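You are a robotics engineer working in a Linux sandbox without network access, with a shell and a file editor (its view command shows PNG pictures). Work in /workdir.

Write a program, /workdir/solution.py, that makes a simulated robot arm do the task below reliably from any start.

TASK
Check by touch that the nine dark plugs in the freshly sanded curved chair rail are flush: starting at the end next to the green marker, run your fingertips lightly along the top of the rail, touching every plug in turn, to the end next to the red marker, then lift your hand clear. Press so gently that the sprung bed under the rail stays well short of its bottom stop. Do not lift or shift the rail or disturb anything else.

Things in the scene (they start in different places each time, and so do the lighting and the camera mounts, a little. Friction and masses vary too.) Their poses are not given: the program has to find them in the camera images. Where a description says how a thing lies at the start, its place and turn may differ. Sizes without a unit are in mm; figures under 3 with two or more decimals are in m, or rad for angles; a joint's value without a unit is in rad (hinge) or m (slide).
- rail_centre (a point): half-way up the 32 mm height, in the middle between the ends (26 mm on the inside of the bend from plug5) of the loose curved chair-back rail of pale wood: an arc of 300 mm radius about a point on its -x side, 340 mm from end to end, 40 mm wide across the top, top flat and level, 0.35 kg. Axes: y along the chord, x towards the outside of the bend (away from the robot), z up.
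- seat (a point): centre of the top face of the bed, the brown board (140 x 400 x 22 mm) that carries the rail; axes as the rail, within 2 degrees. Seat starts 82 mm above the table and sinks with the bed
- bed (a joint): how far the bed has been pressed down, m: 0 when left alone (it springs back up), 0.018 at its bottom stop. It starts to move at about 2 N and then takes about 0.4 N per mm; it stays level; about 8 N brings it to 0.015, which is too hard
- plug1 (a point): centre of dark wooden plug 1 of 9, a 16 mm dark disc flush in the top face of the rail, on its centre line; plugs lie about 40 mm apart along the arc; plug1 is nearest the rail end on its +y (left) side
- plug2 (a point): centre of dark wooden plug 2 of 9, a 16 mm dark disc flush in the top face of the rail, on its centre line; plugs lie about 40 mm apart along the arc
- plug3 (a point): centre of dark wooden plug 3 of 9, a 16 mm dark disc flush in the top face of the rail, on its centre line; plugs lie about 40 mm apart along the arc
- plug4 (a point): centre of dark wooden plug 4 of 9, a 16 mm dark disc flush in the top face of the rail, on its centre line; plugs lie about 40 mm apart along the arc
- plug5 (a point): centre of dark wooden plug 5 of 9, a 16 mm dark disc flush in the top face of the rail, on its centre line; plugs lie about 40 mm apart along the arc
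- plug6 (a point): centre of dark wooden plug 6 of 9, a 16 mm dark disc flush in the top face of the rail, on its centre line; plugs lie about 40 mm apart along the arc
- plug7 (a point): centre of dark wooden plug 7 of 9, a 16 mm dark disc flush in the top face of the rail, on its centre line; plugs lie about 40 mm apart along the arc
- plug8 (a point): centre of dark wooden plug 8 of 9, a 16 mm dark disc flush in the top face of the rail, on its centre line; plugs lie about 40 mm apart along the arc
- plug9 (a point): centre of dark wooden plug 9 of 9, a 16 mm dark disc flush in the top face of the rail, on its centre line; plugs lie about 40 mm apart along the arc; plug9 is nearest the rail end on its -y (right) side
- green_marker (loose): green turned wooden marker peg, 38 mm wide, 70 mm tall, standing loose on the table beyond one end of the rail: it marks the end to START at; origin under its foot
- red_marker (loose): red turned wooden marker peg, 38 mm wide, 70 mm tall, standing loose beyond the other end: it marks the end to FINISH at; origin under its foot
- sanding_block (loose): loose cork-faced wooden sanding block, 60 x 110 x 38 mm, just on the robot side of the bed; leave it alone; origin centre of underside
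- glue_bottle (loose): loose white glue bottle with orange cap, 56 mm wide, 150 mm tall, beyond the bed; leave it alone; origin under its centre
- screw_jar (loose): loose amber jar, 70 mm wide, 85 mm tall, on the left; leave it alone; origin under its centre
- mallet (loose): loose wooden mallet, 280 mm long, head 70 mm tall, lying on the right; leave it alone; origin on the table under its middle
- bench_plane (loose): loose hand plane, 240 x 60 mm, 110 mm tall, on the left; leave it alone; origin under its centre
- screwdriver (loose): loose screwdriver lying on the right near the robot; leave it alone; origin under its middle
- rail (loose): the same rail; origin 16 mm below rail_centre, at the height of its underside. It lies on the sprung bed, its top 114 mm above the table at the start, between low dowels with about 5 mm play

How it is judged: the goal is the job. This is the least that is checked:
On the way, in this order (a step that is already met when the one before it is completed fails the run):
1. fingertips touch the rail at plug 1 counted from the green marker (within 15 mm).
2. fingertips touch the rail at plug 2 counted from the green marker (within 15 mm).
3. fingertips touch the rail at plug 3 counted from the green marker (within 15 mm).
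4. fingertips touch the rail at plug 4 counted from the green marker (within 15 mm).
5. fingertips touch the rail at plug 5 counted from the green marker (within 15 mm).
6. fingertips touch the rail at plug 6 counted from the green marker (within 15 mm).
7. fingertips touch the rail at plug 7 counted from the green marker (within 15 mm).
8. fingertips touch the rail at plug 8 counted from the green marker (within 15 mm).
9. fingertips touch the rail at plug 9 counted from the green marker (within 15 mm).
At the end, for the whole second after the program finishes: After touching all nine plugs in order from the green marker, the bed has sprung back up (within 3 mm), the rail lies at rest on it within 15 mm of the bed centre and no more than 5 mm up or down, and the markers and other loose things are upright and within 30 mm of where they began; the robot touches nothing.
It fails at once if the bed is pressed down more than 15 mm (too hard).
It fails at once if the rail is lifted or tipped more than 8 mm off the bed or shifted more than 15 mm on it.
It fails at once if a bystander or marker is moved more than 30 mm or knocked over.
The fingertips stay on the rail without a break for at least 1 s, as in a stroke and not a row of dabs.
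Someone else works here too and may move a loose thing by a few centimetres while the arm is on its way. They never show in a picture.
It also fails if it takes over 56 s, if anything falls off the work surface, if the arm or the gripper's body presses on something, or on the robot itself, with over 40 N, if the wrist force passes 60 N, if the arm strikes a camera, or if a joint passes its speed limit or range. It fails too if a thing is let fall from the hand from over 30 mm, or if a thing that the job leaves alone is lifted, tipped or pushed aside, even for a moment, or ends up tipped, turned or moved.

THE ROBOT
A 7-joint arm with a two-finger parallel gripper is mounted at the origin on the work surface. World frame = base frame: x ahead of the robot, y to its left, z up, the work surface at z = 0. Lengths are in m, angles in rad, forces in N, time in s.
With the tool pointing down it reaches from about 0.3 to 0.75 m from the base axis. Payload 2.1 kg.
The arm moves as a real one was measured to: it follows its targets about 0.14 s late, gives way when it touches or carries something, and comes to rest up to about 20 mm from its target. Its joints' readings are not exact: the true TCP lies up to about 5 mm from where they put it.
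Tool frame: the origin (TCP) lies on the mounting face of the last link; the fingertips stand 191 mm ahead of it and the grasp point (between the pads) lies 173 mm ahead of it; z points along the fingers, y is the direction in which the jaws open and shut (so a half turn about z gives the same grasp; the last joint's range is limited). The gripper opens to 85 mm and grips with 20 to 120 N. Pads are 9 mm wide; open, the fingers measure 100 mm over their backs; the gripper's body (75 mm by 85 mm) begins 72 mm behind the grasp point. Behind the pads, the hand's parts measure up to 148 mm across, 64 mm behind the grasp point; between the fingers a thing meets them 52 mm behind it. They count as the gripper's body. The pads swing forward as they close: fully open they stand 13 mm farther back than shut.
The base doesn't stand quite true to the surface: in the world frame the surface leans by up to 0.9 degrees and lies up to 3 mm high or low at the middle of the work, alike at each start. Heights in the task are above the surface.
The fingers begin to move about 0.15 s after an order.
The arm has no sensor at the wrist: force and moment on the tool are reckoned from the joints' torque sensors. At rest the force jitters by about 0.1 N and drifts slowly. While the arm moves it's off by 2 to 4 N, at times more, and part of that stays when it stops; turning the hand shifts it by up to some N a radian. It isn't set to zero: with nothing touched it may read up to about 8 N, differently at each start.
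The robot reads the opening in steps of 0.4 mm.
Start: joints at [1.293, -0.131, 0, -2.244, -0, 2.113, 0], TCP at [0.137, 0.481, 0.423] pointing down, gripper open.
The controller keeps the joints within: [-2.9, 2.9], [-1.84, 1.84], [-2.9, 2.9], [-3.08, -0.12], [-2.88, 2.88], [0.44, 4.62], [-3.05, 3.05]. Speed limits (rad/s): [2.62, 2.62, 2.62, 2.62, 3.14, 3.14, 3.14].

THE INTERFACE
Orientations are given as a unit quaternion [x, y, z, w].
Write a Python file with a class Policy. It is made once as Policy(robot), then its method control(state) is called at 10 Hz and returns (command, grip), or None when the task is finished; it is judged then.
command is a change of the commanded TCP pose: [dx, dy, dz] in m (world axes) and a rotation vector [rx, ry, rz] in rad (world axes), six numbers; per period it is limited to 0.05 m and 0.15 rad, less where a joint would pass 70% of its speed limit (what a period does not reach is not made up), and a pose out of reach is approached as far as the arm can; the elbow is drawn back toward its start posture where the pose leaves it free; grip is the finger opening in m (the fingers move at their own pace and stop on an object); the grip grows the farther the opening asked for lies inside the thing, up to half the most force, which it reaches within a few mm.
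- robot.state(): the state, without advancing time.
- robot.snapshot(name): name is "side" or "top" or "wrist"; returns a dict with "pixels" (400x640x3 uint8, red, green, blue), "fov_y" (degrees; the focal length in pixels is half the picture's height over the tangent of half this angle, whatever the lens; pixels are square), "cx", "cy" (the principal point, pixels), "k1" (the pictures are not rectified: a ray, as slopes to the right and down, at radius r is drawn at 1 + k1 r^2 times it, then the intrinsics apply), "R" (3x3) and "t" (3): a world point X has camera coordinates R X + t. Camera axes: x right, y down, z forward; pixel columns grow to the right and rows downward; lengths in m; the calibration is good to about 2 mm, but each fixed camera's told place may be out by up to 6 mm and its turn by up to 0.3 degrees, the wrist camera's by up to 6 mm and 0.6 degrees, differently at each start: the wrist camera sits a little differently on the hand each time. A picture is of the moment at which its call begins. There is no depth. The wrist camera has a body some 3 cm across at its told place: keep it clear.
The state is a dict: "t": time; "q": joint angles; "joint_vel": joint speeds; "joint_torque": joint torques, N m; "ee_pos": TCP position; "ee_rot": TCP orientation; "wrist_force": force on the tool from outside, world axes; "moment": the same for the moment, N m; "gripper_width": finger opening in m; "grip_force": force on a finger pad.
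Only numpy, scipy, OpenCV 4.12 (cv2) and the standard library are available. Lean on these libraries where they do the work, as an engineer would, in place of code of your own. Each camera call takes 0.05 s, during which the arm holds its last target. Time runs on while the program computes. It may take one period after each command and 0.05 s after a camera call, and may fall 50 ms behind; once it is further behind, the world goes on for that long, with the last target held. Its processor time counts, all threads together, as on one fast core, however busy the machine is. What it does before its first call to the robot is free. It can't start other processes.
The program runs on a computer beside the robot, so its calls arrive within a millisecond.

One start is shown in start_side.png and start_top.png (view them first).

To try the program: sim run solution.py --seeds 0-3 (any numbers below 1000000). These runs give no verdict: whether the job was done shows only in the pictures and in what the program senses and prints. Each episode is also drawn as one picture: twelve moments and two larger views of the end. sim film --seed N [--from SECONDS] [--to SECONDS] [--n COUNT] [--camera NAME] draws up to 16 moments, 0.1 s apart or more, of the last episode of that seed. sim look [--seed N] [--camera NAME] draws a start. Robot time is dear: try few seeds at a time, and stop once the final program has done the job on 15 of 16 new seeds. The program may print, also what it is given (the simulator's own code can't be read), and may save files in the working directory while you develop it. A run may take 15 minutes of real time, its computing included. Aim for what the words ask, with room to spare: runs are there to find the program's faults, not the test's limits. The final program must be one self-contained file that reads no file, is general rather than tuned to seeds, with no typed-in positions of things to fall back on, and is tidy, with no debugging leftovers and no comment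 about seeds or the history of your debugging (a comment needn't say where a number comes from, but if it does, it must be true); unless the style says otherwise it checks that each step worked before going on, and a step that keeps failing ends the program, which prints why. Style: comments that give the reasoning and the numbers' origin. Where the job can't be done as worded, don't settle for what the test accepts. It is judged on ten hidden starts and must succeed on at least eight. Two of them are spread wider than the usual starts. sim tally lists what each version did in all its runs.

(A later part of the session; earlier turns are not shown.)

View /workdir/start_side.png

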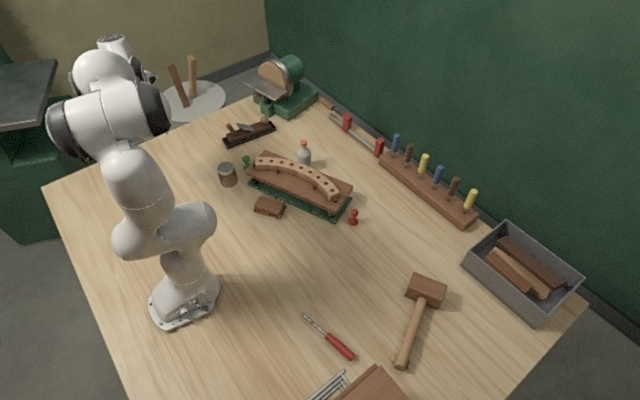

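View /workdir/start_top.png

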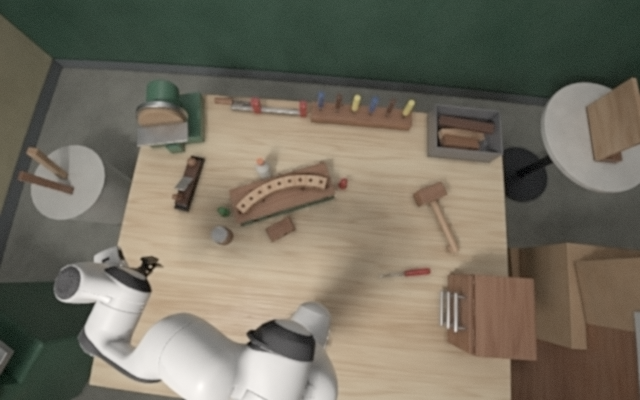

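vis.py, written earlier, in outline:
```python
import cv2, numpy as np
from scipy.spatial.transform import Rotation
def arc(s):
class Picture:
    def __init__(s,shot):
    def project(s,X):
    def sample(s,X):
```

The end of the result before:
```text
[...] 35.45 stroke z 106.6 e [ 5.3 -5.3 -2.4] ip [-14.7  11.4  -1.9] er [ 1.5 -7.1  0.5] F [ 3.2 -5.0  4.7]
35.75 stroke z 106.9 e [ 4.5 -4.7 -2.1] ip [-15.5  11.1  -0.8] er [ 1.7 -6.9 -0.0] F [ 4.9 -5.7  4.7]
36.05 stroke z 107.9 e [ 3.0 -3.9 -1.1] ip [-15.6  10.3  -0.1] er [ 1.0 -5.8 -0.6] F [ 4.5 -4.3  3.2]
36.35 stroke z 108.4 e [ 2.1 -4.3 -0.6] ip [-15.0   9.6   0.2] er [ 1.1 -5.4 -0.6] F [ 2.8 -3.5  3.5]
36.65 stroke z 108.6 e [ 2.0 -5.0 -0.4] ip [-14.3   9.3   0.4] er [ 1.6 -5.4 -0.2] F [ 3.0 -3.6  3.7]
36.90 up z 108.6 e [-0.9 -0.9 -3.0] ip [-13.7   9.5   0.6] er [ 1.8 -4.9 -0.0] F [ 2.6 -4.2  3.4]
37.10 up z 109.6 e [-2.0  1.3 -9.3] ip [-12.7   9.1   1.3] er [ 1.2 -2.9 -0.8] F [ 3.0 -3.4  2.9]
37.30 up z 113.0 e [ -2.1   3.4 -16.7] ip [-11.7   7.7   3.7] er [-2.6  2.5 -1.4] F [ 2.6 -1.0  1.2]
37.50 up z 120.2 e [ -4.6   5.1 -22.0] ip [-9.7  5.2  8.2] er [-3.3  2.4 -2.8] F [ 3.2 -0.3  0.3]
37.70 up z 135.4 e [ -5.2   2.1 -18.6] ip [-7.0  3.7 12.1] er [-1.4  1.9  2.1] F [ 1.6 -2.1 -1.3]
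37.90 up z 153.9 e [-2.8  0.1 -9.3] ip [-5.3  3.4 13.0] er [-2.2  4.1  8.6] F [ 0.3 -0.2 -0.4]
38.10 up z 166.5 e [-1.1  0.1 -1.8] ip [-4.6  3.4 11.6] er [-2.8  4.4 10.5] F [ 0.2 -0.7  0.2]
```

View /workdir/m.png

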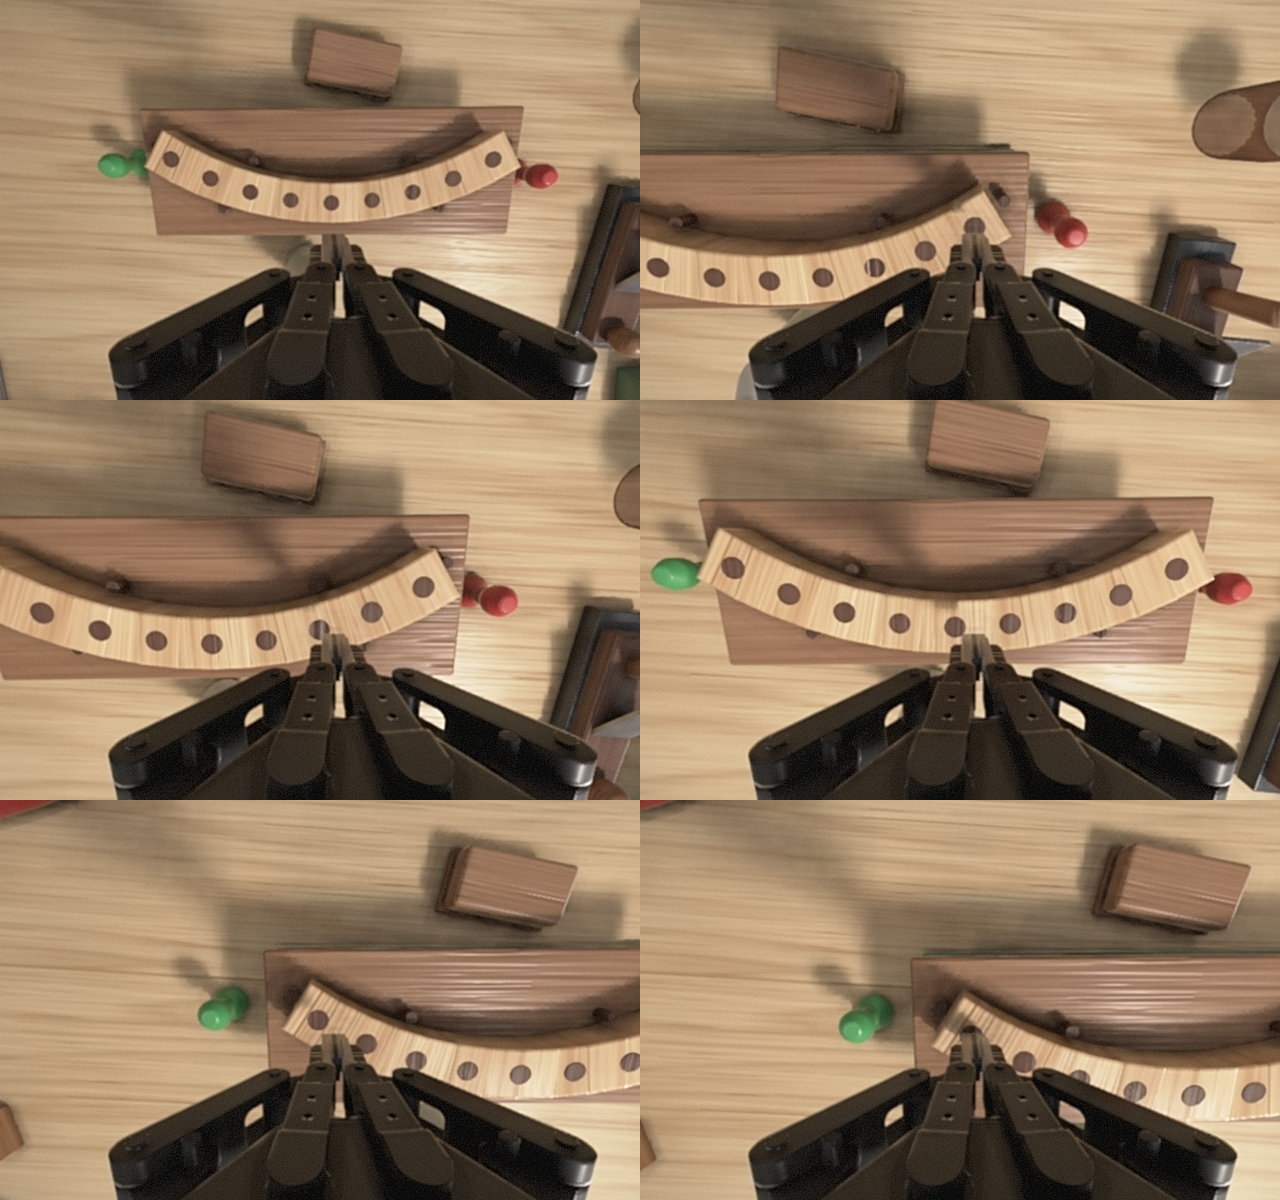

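```bash
cd /workdir; cat > t1.py <<'E'
from vis import *
import pickle,time
from scipy.optimize import least_squares
np.set_printoptions(precision=2,suppress=True,linewidth=200,sign=' ',floatmode='fixed')
L,P=pickle.load(open('d/rec.pkl','rb'))
S=np.arange(-4,5)*2*.3*np.arcsin(.17/.3)/9
def pts(p,s=S): return Rotation.from_euler('zxy',[p[3],*p[4:6]]).apply(arc(s))+p[:3]
ax=np.arange(-32,33)*.0005;PG=np.stack([*np.meshgrid(ax,ax),np.zeros((65,65))],-1);rr=np.linalg.norm(PG,axis=-1)
def plugs(pic,X,k):
    out={};pat=[]
    for i,x in enumerate(X):
        uv=pic.project(x)
        if not(20<uv[0]<620 and 20<uv[1]<380): pat.append(np.zeros((65,65)));continue
        c=pic.sample(PG+x).astype(np.float32);g=cv2.GaussianBlur(c[...,0]-k*c[...,2],None,1);pat.append(g)
        lo,hi=np.median(g[rr<.006]),np.median(g[(rr>.011)&(rr<.015)])
        cs,_=cv2.findContours((g<(lo+hi)/2).astype(np.uint8),cv2.RETR_LIST,cv2.CHAIN_APPROX_NONE)
        for c in cs:
            m=cv2.moments(c)
            if m['m00']<400:continue
            cen=np.array([m['m10'],m['m01']])/m['m00'];r=np.linalg.norm(c[:,0]-cen,axis=1)*.5
            if abs(r.mean()-8)<1.2 and r.std()<.4: out[i]=pic.project(x+np.r_[(cen-32)*.0005,0])
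    return out,np.hstack(pat)
M=[]
for k in(0,.7,1):
  pic=Picture(P[2][2]);(sc,c,yaw),*_=find_rail(pic);p=np.r_[c,yaw,0,0];print(k,sc,p);Z=[];m=[]
  for n,(ph,st,sh) in enumerate(P[2:]):
    pic=Picture(sh);t=time.time();o,pat=plugs(pic,pts(p),k);i=list(o);uv=np.array(list(o.values()))
    r=least_squares(lambda q:(pic.project(pts(np.r_[q,0,0])[i])-uv).ravel(),p[:4],method='lm');p=np.r_[r.x,0,0];t=time.time()-t
    r6=least_squares(lambda q:(pic.project(pts(q)[i])-uv).ravel(),p)
    Z.append(p[2]*1e3)
    if n%6==0:m.append(pat)
    if k==.7 and n%2==0:print(ph,i,p[:4]*1e3,'%.2f'%r.fun.std(),r6.x*1e3,'%.2f'%r6.fun.std(),'%.3f'%t)
    if k==.7 and n in(0,30):print(r6.fun.reshape(-1,2).T,Rotation.from_quat(st['ee_rot']).inv().apply(pic.eye-st['ee_pos'])*1e3)
  print('noise',np.diff(Z).std());M.append(np.vstack(m)*(1+k))
cv2.imwrite('m.png',np.hstack(M).clip(0,255).astype(np.uint8))
F=np.array([p[2]['pixels'][205:275,300:370] for p in P if p[0]=='fly']);med=np.median(F,0)
ph,st,sh=P[10];print(Picture(sh).project(st['ee_pos']+Rotation.from_quat(st['ee_rot']).apply([[-.0045,0,.191],[0,0,.191]])))
ph,st,sh=P[0];print(Picture(sh).project(st['ee_pos']+Rotation.from_quat(st['ee_rot']).apply([[-.0045,.0425,.178],[-.0045,-.0425,.178]])))
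g=(med[...,0]-.7*med[...,2])*1.7
cv2.imwrite('m2.png',cv2.resize(np.hstack([med[...,::-1],np.dstack([g]*3)]).clip(0,255).astype(np.uint8),None,fx=8,fy=8,interpolation=0))
E
python3 t1.py
```

View /workdir/m.png

View /workdir/m2.png

```text
0 8.846466 [ 0.46  0.04  0.11  0.05  0.00  0.00]
noise 0.14700779782781642
0.7 8.846466 [ 0.46  0.04  0.11  0.05  0.00  0.00]
survey [0, 1, 2, 3, 4, 5, 6, 7, 8] [ 456.36   38.71  116.35   50.19] 0.14 [456.27  38.67 117.19  50.24   2.06 -28.49] 0.08 0.006
[[ 0.04 -0.08 -0.03 -0.06  0.01  0.07  0.03  0.09 -0.06]
 [ 0.22 -0.03 -0.08 -0.10 -0.11 -0.04 -0.03  0.03  0.13]] [-63.99   8.29  19.73]
fly [3, 4, 5, 6, 7] [ 454.98   40.04  117.15   51.25] 0.06 [455.19  39.79 116.89  48.78   0.45 -36.37] 0.02 0.003
fly [2, 3, 4, 5, 6, 7] [ 455.07   39.88  116.91   50.28] 0.11 [455.18  39.76 116.90  48.83   0.12 -31.90] 0.03 0.004
fly [2, 3, 4, 5, 8] [ 455.16   39.68  116.74   51.36] 0.15 [455.18  39.75 117.00  49.05   0.55 -41.15] 0.02 0.004
fly [2, 3, 4, 5, 6, 8] [ 455.27   39.63  116.75   51.22] 0.13 [455.24  39.70 117.00  49.87   1.30 -31.36] 0.06 0.004
fly [2, 3, 4, 5, 6, 8] [ 455.38   39.54  116.70   51.17] 0.13 [455.33  39.64 117.04  49.81   1.50 -34.16] 0.05 0.004
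fly [2, 3, 4, 5, 6, 8] [ 455.47   39.44  116.63   51.35] 0.15 [455.38  39.58 117.06  49.86   1.32 -37.41] 0.05 0.004
fly [1, 2, 3, 4, 5, 6, 7, 8] [ 455.51   39.33  116.46   50.30] 0.18 [455.45  39.45 116.92  49.52   0.23 -28.15] 0.10 0.005
fly [1, 2, 3, 4, 5, 7, 8] [ 455.63   39.22  116.37   50.49] 0.17 [455.55  39.35 116.90  49.92   1.03 -26.90] 0.08 0.004
fly [1, 2, 3, 4, 5, 7, 8] [ 455.71   39.17  116.32   50.57] 0.18 [455.61  39.31 116.95  50.07   1.56 -29.67] 0.07 0.004
fly [1, 2, 3, 4, 5, 6, 7, 8] [ 455.81   39.09  116.30   50.28] 0.18 [455.72  39.19 116.90  49.83   1.38 -28.46] 0.10 0.004
fly [0, 1, 2, 3, 4, 5, 6, 7, 8] [ 455.88   39.03  116.09   49.45] 0.26 [455.76  39.15 116.91  49.26   0.30 -29.57] 0.12 0.005
fly [0, 1, 2, 3, 4, 6, 7, 8] [ 455.93   38.92  116.02   49.60] 0.26 [455.82  39.04 116.85  49.36   0.27 -28.92] 0.12 0.005
fly [0, 1, 2, 3, 4, 6, 7, 8] [ 455.99   38.83  116.01   49.59] 0.26 [455.88  38.95 116.88  49.34   0.31 -29.77] 0.13 0.004
fly [0, 1, 2, 3, 4, 5, 6, 7, 8] [ 456.08   38.74  115.97   49.54] 0.25 [455.97  38.77 116.78  49.50   1.20 -27.60] 0.14 0.005
fly [0, 1, 2, 3, 5, 6, 7, 8] [ 456.12   38.61  115.86   49.62] 0.24 [456.03  38.61 116.66  49.60   1.27 -26.73] 0.13 0.005
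[[ 0.06 -0.09 -0.08 -0.08  0.14 -0.03  0.15 -0.08]
 [ 0.25 -0.01 -0.07 -0.20 -0.12 -0.11  0.04  0.21]] [-63.99   8.30  19.74]
fly [0, 1, 2, 3, 5, 6, 7, 8] [ 456.17   38.53  115.83   49.66] 0.26 [456.07  38.51 116.69  49.66   1.59 -28.85] 0.13 0.004
fly [0, 1, 2, 3, 5, 6, 7, 8] [ 456.21   38.43  115.77   49.62] 0.25 [456.11  38.41 116.61  49.59   1.40 -28.00] 0.13 0.005
fly [0, 1, 2, 3, 4, 5, 6, 7, 8] [ 456.30   38.34  115.72   49.66] 0.27 [456.18  38.29 116.59  49.63   1.59 -29.23] 0.15 0.005
fly [0, 1, 2, 4, 5, 6, 7, 8] [ 456.32   38.24  115.62   49.33] 0.29 [456.21  38.14 116.50  49.39   1.86 -29.39] 0.16 0.005
fly [0, 1, 2, 4, 5, 6, 7, 8] [ 456.35   38.16  115.55   48.95] 0.31 [456.25  38.03 116.41  49.04   2.17 -29.50] 0.19 0.004
fly [0, 1, 4, 5, 6, 7] [ 456.35   38.10  115.66   48.05] 0.24 [456.27  37.91 116.43  48.57   1.85 -34.07] 0.16 0.004
fly [0, 1, 3, 4, 5, 6, 7] [ 456.39   37.97  115.61   47.49] 0.29 [456.29  37.78 116.46  47.94   1.74 -39.18] 0.19 0.004
fly [0, 2, 3, 4, 5, 6, 7] [ 456.49   37.84  115.60   48.16] 0.32 [456.36  37.61 116.50  48.52   2.24 -42.79] 0.21 0.004
fly [0, 3, 4, 5, 6] [ 456.60   37.90  115.46   45.44] 0.26 [456.43  37.51 116.37  47.10   3.60 -59.83] 0.17 0.004
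fly [3, 4, 5, 6] [ 456.74   37.74  115.60   51.35] 0.05 [456.99  38.07 114.96  53.43   7.23 -15.62] 0.05 0.004
fly [1, 3, 4, 5, 6] [ 456.61   37.51  115.74   48.48] 0.13 [456.64  37.50 115.90  49.66   3.52 -35.85] 0.08 0.004
fly [2, 3, 4, 5, 6] [ 456.67   37.41  115.68   49.98] 0.08 [456.51  37.21 116.09  48.72  -2.90  -3.75] 0.07 0.005
fly [2, 3, 4, 5, 6] [ 456.63   37.26  115.72   50.68] 0.09 [456.60  37.21 115.88  50.55   0.47 -14.23] 0.07 0.005
fly [2, 3, 4, 5, 6] [ 456.70   37.25  115.58   50.57] 0.09 [456.77  37.35 115.53  51.24   2.80 -21.93] 0.07 0.004
fly [0, 3, 4, 5] [ 456.69   37.03  115.72   47.30] 0.12 [456.72  37.08 115.76  49.42   0.15 -44.10] 0.07 0.004
down [1, 3, 4, 5] [ 456.67   36.89  115.71   48.58] 0.11 [457.07  37.53 115.07  52.74   6.18 -65.67] 0.03 0.004
down [1, 3, 4, 5] [ 456.66   36.92  115.70   48.77] 0.09 [456.91  37.32 115.32  51.56   3.53 -46.43] 0.01 0.004
down [1, 3, 4, 5] [ 456.66   36.90  115.71   48.83] 0.11 [456.71  37.00 115.71  49.85  -0.73 -36.82] 0.03 0.003
down [1, 3, 4, 5] [ 456.65   36.93  115.70   48.67] 0.10 [456.69  37.00 115.72  49.49  -0.94 -32.42] 0.04 0.004
down [1, 3, 4, 5] [ 456.63   36.93  115.70   48.58] 0.11 [456.56  36.85 115.91  48.43  -3.05 -27.95] 0.02 0.004
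down [1, 3, 4, 5] [ 456.59   36.83  115.80   49.05] 0.11 [456.74  37.06 115.64  50.97   0.98 -42.59] 0.04 0.004
down [1, 4, 5] [ 456.55   36.82  115.71   48.94] 0.09 [456.70  37.05 115.57  50.72   0.80 -37.25] 0.00 0.004
down [4, 5] [ 457.16   37.76  114.73   54.69] 0.00 [ 457.16   37.76  114.73   54.69    0.00    0.00] 0.00 0.004
down [4, 5] [ 457.15   37.74  114.70   54.48] 0.00 [ 457.15   37.74  114.70   54.48    0.00    0.00] 0.00 0.004
down [4, 5] [ 457.06   37.57  114.82   54.38] 0.00 [ 457.06   37.57  114.82   54.38    0.00    0.00] 0.00 0.004
down [4, 5] [ 457.13   37.77  114.63   54.09] 0.00 [ 457.13   37.77  114.63   54.09    0.00    0.00] 0.00 0.004
noise 0.18421033829114022
1 8.846466 [ 0.46  0.04  0.11  0.05  0.00  0.00]
Traceback (most recent call last):
  File "/workdir/t1.py", line 28, in <module>
    r=least_squares(lambda q:(pic.project(pts(np.r_[q,0,0])[i])-uv).ravel(),p[:4],method='lm');p=np.r_[r.x,0,0];t=time.time()-t
ValueError: Method 'lm' doesn't work when the number of residuals is less than the number of variables.
```

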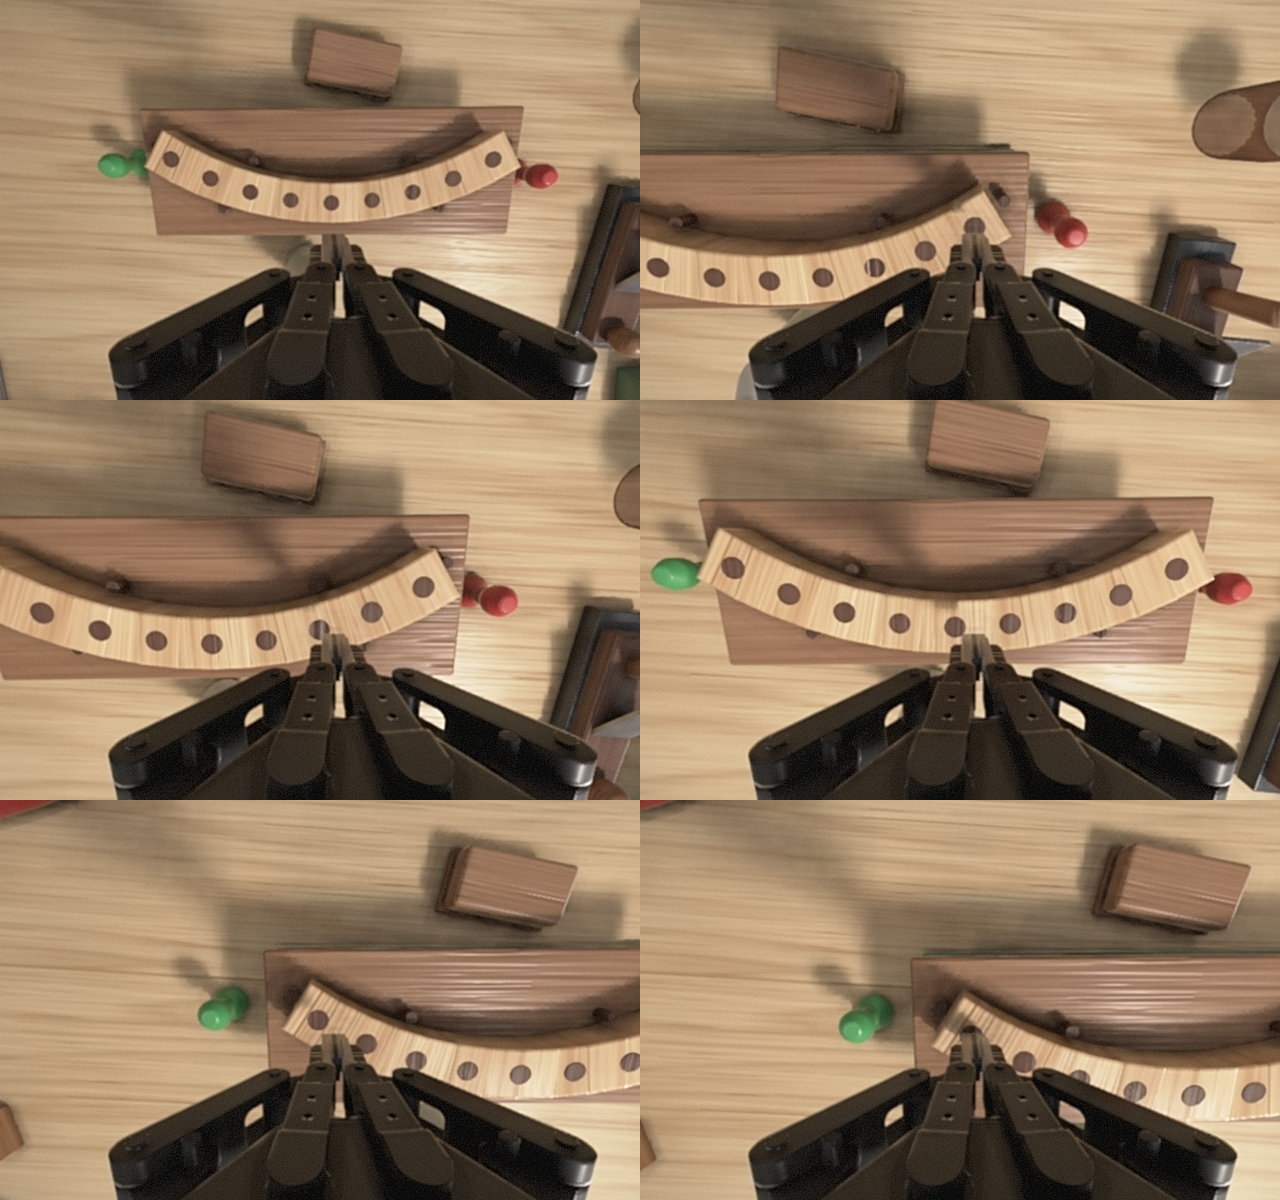

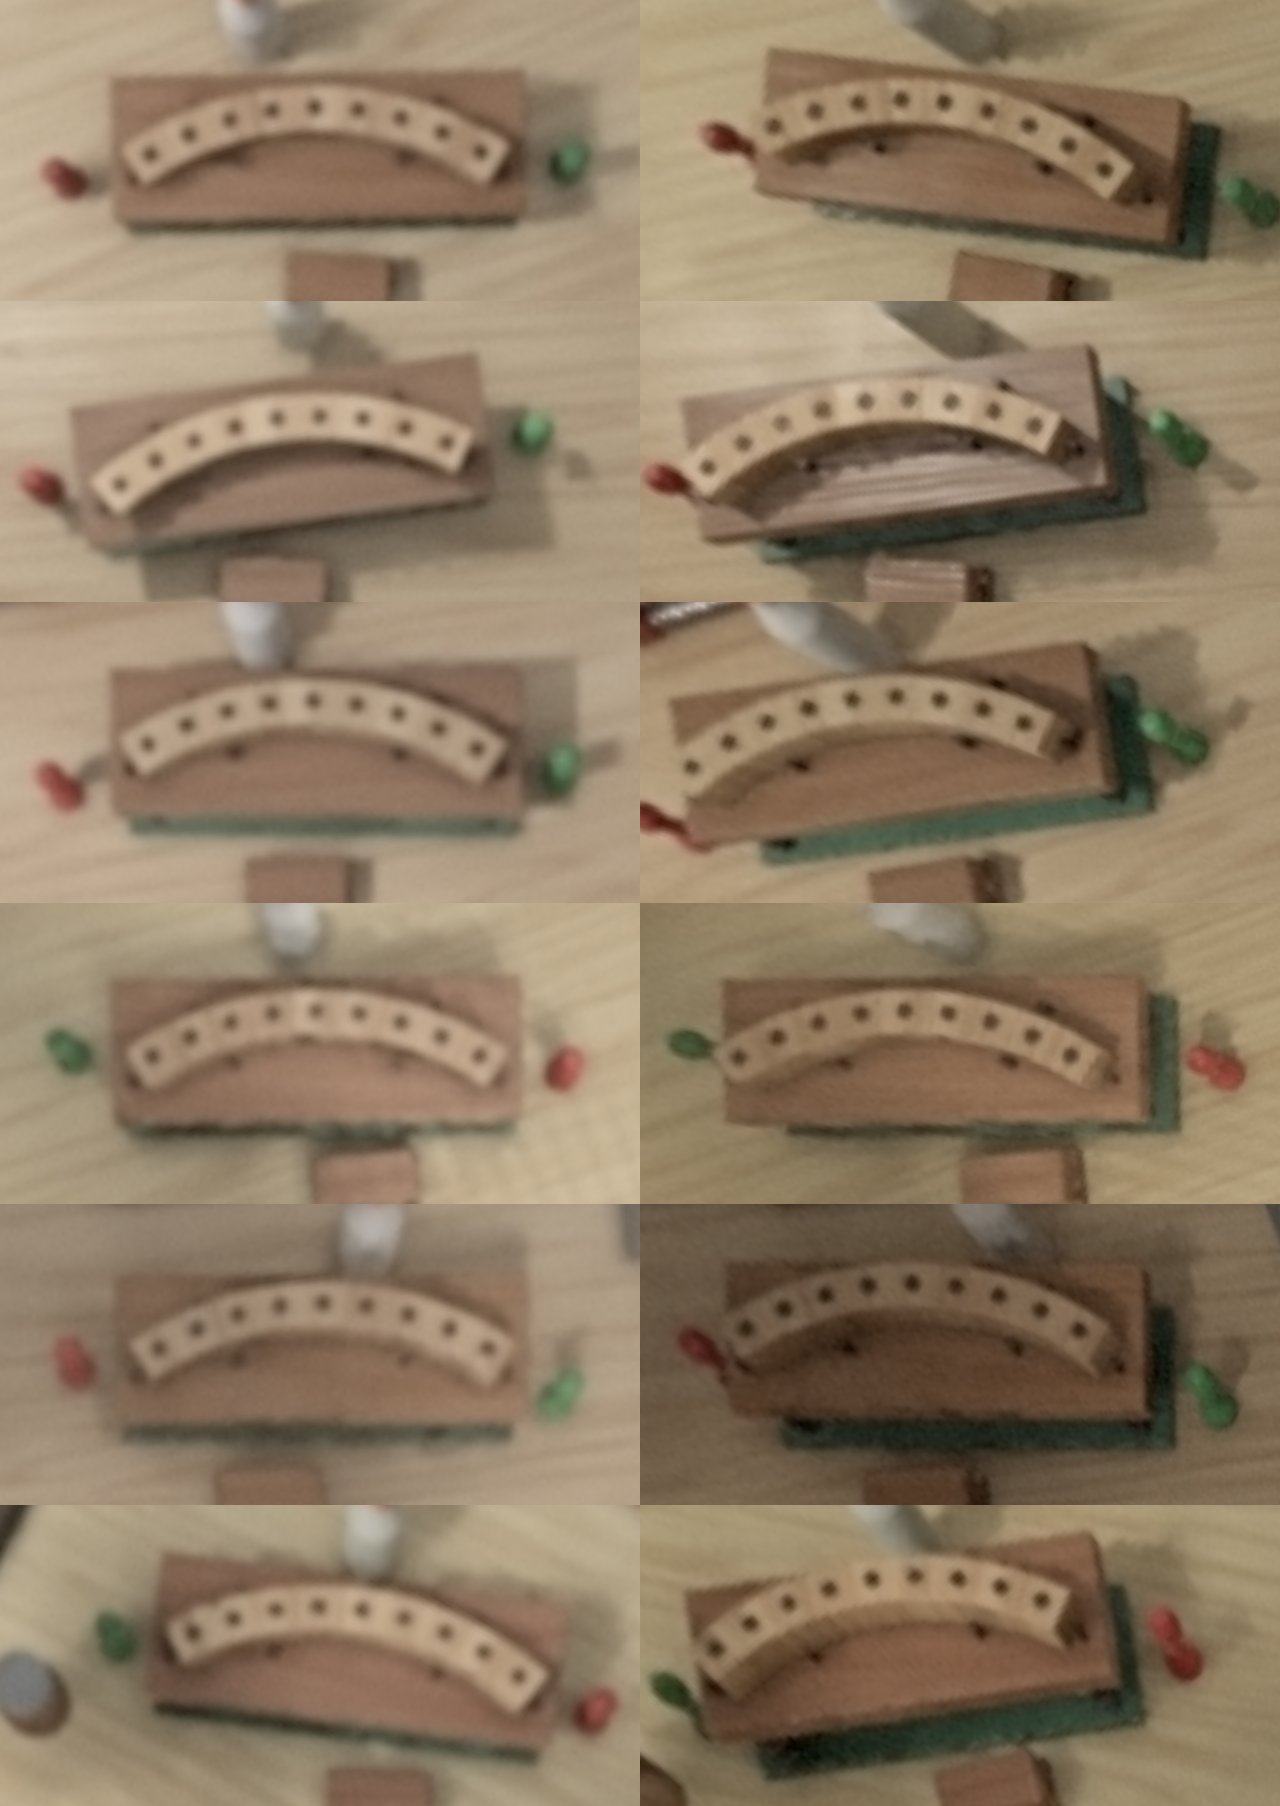

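```bash
cd /workdir; python3 - <<'E'
s=open('t1.py').read()
a=s.index('ax=np');b=s.index('M=[]')
s=s[:a]+'''ax=np.arange(-40,41)*.0005;PG=np.stack([*np.meshgrid(ax,ax),np.zeros((81,81))],-1);rr=np.linalg.norm(PG,axis=-1)[18:-18,18:-18]
disc=cv2.GaussianBlur((rr>.008).astype(np.float32),None,1.5)
def grad(g,soft):
    d=np.dstack(np.gradient(g));return (d/(np.linalg.norm(d,axis=-1,keepdims=True)+soft)).astype(np.float32)
T=np.dstack(np.gradient(disc));T/=np.linalg.norm(T,axis=-1).sum()
def plugs(pic,X,k):
    out={};pat=[];global Q;Q=[]
    for i,x in enumerate(X):
        uv=pic.project(x)
        if not(20<uv[0]<620 and 20<uv[1]<380): pat.append(np.zeros((81,81)));continue
        c=pic.sample(PG+x).astype(np.float32);g=cv2.GaussianBlur(c[...,0]-k*c[...,2],None,1);pat.append(g)
        m=cv2.matchTemplate(grad(g,3),T,cv2.TM_CCORR);_,q,_,(u,v)=cv2.minMaxLoc(m[1:-1,1:-1]);Q.append(q)
        w=m[v:v+3,u:u+3];sub=[(a-c)/(2*(a-2*b+c)) for a,b,c in(w[1],w[:,1])]
        if q>.5: out[i]=pic.project(x+np.r_[(np.array([u,v])+sub-17)*.0005,0])
    return out,np.hstack(pat)
'''+s[b:].replace('(0,.7,1)','(0,.5)').replace('k==.7','k==.5').replace("r6.x*1e3,'%.2f'%r6.fun.std(),","np.array(Q),").replace('n%2','n%3').replace("    Z.append","""    if k==.5 and n in(0,26,30):r7=least_squares(lambda q:(pic.project(pts(q,S*q[6])[i])-uv).ravel(),np.r_[p,1]);print('R7',r7.x*1e3,r7.fun.std())
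    Z.append""")
open('t1.py','w').write(s)
E
python3 t1.py
```

View /workdir/m2.png

```text
0 8.846466 [ 0.46  0.04  0.11  0.05  0.00  0.00]
noise 0.10804740101756255
0.5 8.846466 [ 0.46  0.04  0.11  0.05  0.00  0.00]
R7 [ 457.13   38.80  114.14   50.08    0.92  -11.84 1009.97] 0.03179989040372491
survey [0, 1, 2, 3, 4, 5, 6, 7, 8] [ 456.37   38.71  116.36   50.04] 0.15 [ 0.73  0.75  0.76  0.74  0.75  0.74  0.75  0.74  0.76] 0.016
[[ 0.05 -0.07 -0.03 -0.13  0.00  0.13  0.07  0.03 -0.05]
 [ 0.20  0.02 -0.07 -0.12 -0.12 -0.12 -0.04  0.08  0.15]] [-63.99   8.29  19.73]
fly [3, 4, 5, 6, 7, 8] [ 455.06   39.97  117.13   53.65] 0.18 [ 0.76  0.77  0.77  0.74  0.75  0.57] 0.011
fly [2, 3, 4, 5, 6, 7, 8] [ 455.18   39.61  116.68   51.74] 0.18 [ 0.77  0.76  0.77  0.76  0.71  0.58  0.76] 0.014
fly [2, 3, 4, 5, 6, 7, 8] [ 455.33   39.49  116.63   52.38] 0.25 [ 0.77  0.76  0.77  0.76  0.75  0.54  0.76] 0.014
fly [2, 3, 4, 5, 6, 7, 8] [ 455.45   39.42  116.63   51.66] 0.17 [ 0.77  0.76  0.77  0.76  0.75  0.71  0.76] 0.014
fly [1, 2, 3, 4, 5, 6, 7, 8] [ 455.60   39.20  116.34   50.36] 0.19 [ 0.76  0.77  0.76  0.77  0.76  0.70  0.75  0.76] 0.014
fly [1, 2, 3, 4, 5, 6, 7, 8] [ 455.72   39.16  116.30   50.57] 0.18 [ 0.76  0.77  0.76  0.76  0.76  0.59  0.75  0.75] 0.014
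fly [0, 1, 2, 3, 4, 5, 6, 7, 8] [ 455.87   39.03  116.07   49.37] 0.24 [ 0.75  0.77  0.77  0.75  0.76  0.76  0.75  0.76  0.75] 0.016
fly [0, 1, 2, 3, 4, 5, 6, 7, 8] [ 455.94   38.87  115.97   49.61] 0.23 [ 0.75  0.77  0.77  0.75  0.76  0.57  0.75  0.76  0.75] 0.015
R7 [ 456.33   38.75  115.48   49.56    0.26  -16.52 1005.03] 0.19036445408026922
fly [0, 1, 2, 3, 4, 5, 6, 7, 8] [ 456.05   38.77  115.93   49.61] 0.22 [ 0.74  0.77  0.76  0.75  0.76  0.72  0.75  0.76  0.75] 0.017
R7 [ 456.86   38.60  114.50   49.48    0.54  -13.23 1009.36] 0.06442359880733363
fly [0, 1, 2, 3, 4, 5, 6, 7, 8] [ 456.15   38.60  115.85   49.51] 0.23 [ 0.75  0.77  0.76  0.75  0.74  0.76  0.76  0.76  0.75] 0.016
[[ 0.08 -0.11 -0.06 -0.19  0.07  0.19  0.00  0.06 -0.04]
 [ 0.28 -0.02 -0.10 -0.16 -0.02 -0.15 -0.12  0.06  0.23]] [-63.99   8.30  19.74]
fly [0, 1, 2, 3, 4, 5, 6, 7, 8] [ 456.21   38.48  115.78   49.63] 0.22 [ 0.75  0.77  0.76  0.75  0.60  0.76  0.75  0.76  0.75] 0.016
fly [0, 1, 2, 3, 4, 5, 6, 7, 8] [ 456.33   38.33  115.72   49.79] 0.26 [ 0.74  0.77  0.76  0.74  0.76  0.76  0.75  0.76  0.75] 0.016
fly [0, 1, 2, 3, 4, 5, 6, 7, 8] [ 456.38   38.18  115.58   49.76] 0.25 [ 0.74  0.77  0.76  0.68  0.76  0.76  0.76  0.76  0.76] 0.016
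fly [0, 1, 2, 3, 4, 5, 6, 7] [ 456.47   38.08  115.64   49.09] 0.18 [ 0.73  0.76  0.73  0.71  0.76  0.76  0.76  0.75] 0.014
fly [0, 1, 2, 3, 4, 5, 6, 7] [ 456.56   37.91  115.58   49.23] 0.19 [ 0.72  0.74  0.75  0.74  0.76  0.76  0.76  0.75] 0.015
fly [0, 1, 2, 3, 4, 5, 6] [ 456.60   37.73  115.65   47.99] 0.13 [ 0.72  0.72  0.59  0.74  0.75  0.76  0.76] 0.013
fly [0, 1, 2, 3, 4, 5, 6] [ 456.61   37.58  115.64   47.68] 0.17 [ 0.70  0.73  0.66  0.74  0.75  0.75  0.76] 0.013
fly [0, 1, 2, 3, 4, 5, 6] [ 456.58   37.31  115.73   47.16] 0.22 [ 0.69  0.62  0.76  0.74  0.75  0.75  0.76] 0.014
fly [0, 2, 3, 4, 5, 6] [ 456.66   37.25  115.58   47.98] 0.16 [ 0.71  0.39  0.75  0.74  0.75  0.75  0.75] 0.013
fly [0, 1, 3, 4, 5] [ 456.67   36.97  115.68   47.24] 0.12 [ 0.72  0.56  0.49  0.74  0.75  0.75] 0.012
down [0, 1, 3, 4, 5] [ 456.61   36.77  115.80   45.69] 0.22 [ 0.55  0.75  0.44  0.73  0.74  0.75] 0.011
down [0, 1, 3, 4, 5] [ 456.60   36.79  115.79   46.03] 0.22 [ 0.50  0.75  0.43  0.73  0.74  0.74] 0.012
down [1, 3, 4, 5] [ 456.73   37.12  115.39   47.99] 0.11 [ 0.45  0.75  0.43  0.73  0.74  0.75] 0.011
down [1, 3, 4, 5] [ 456.73   37.26  115.24   47.17] 0.13 [ 0.42  0.74  0.40  0.71  0.74  0.75] 0.011
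down [1, 3, 4, 5] [ 456.75   37.40  115.00   46.32] 0.19 [ 0.37  0.71  0.38  0.59  0.74  0.75] 0.011
down [1, 3, 4, 5] [ 456.68   37.37  114.95   45.13] 0.25 [ 0.36  0.61  0.37  0.54  0.73  0.74] 0.012
down [1, 3, 4, 5] [ 456.60   37.23  115.05   44.48] 0.24 [ 0.36  0.59  0.37  0.52  0.73  0.74] 0.013
noise 0.11094809627735609
[[ 335.47  229.79]
 [ 335.39  236.38]]
[[ 265.60  236.91]
 [ 407.48  237.03]]
```

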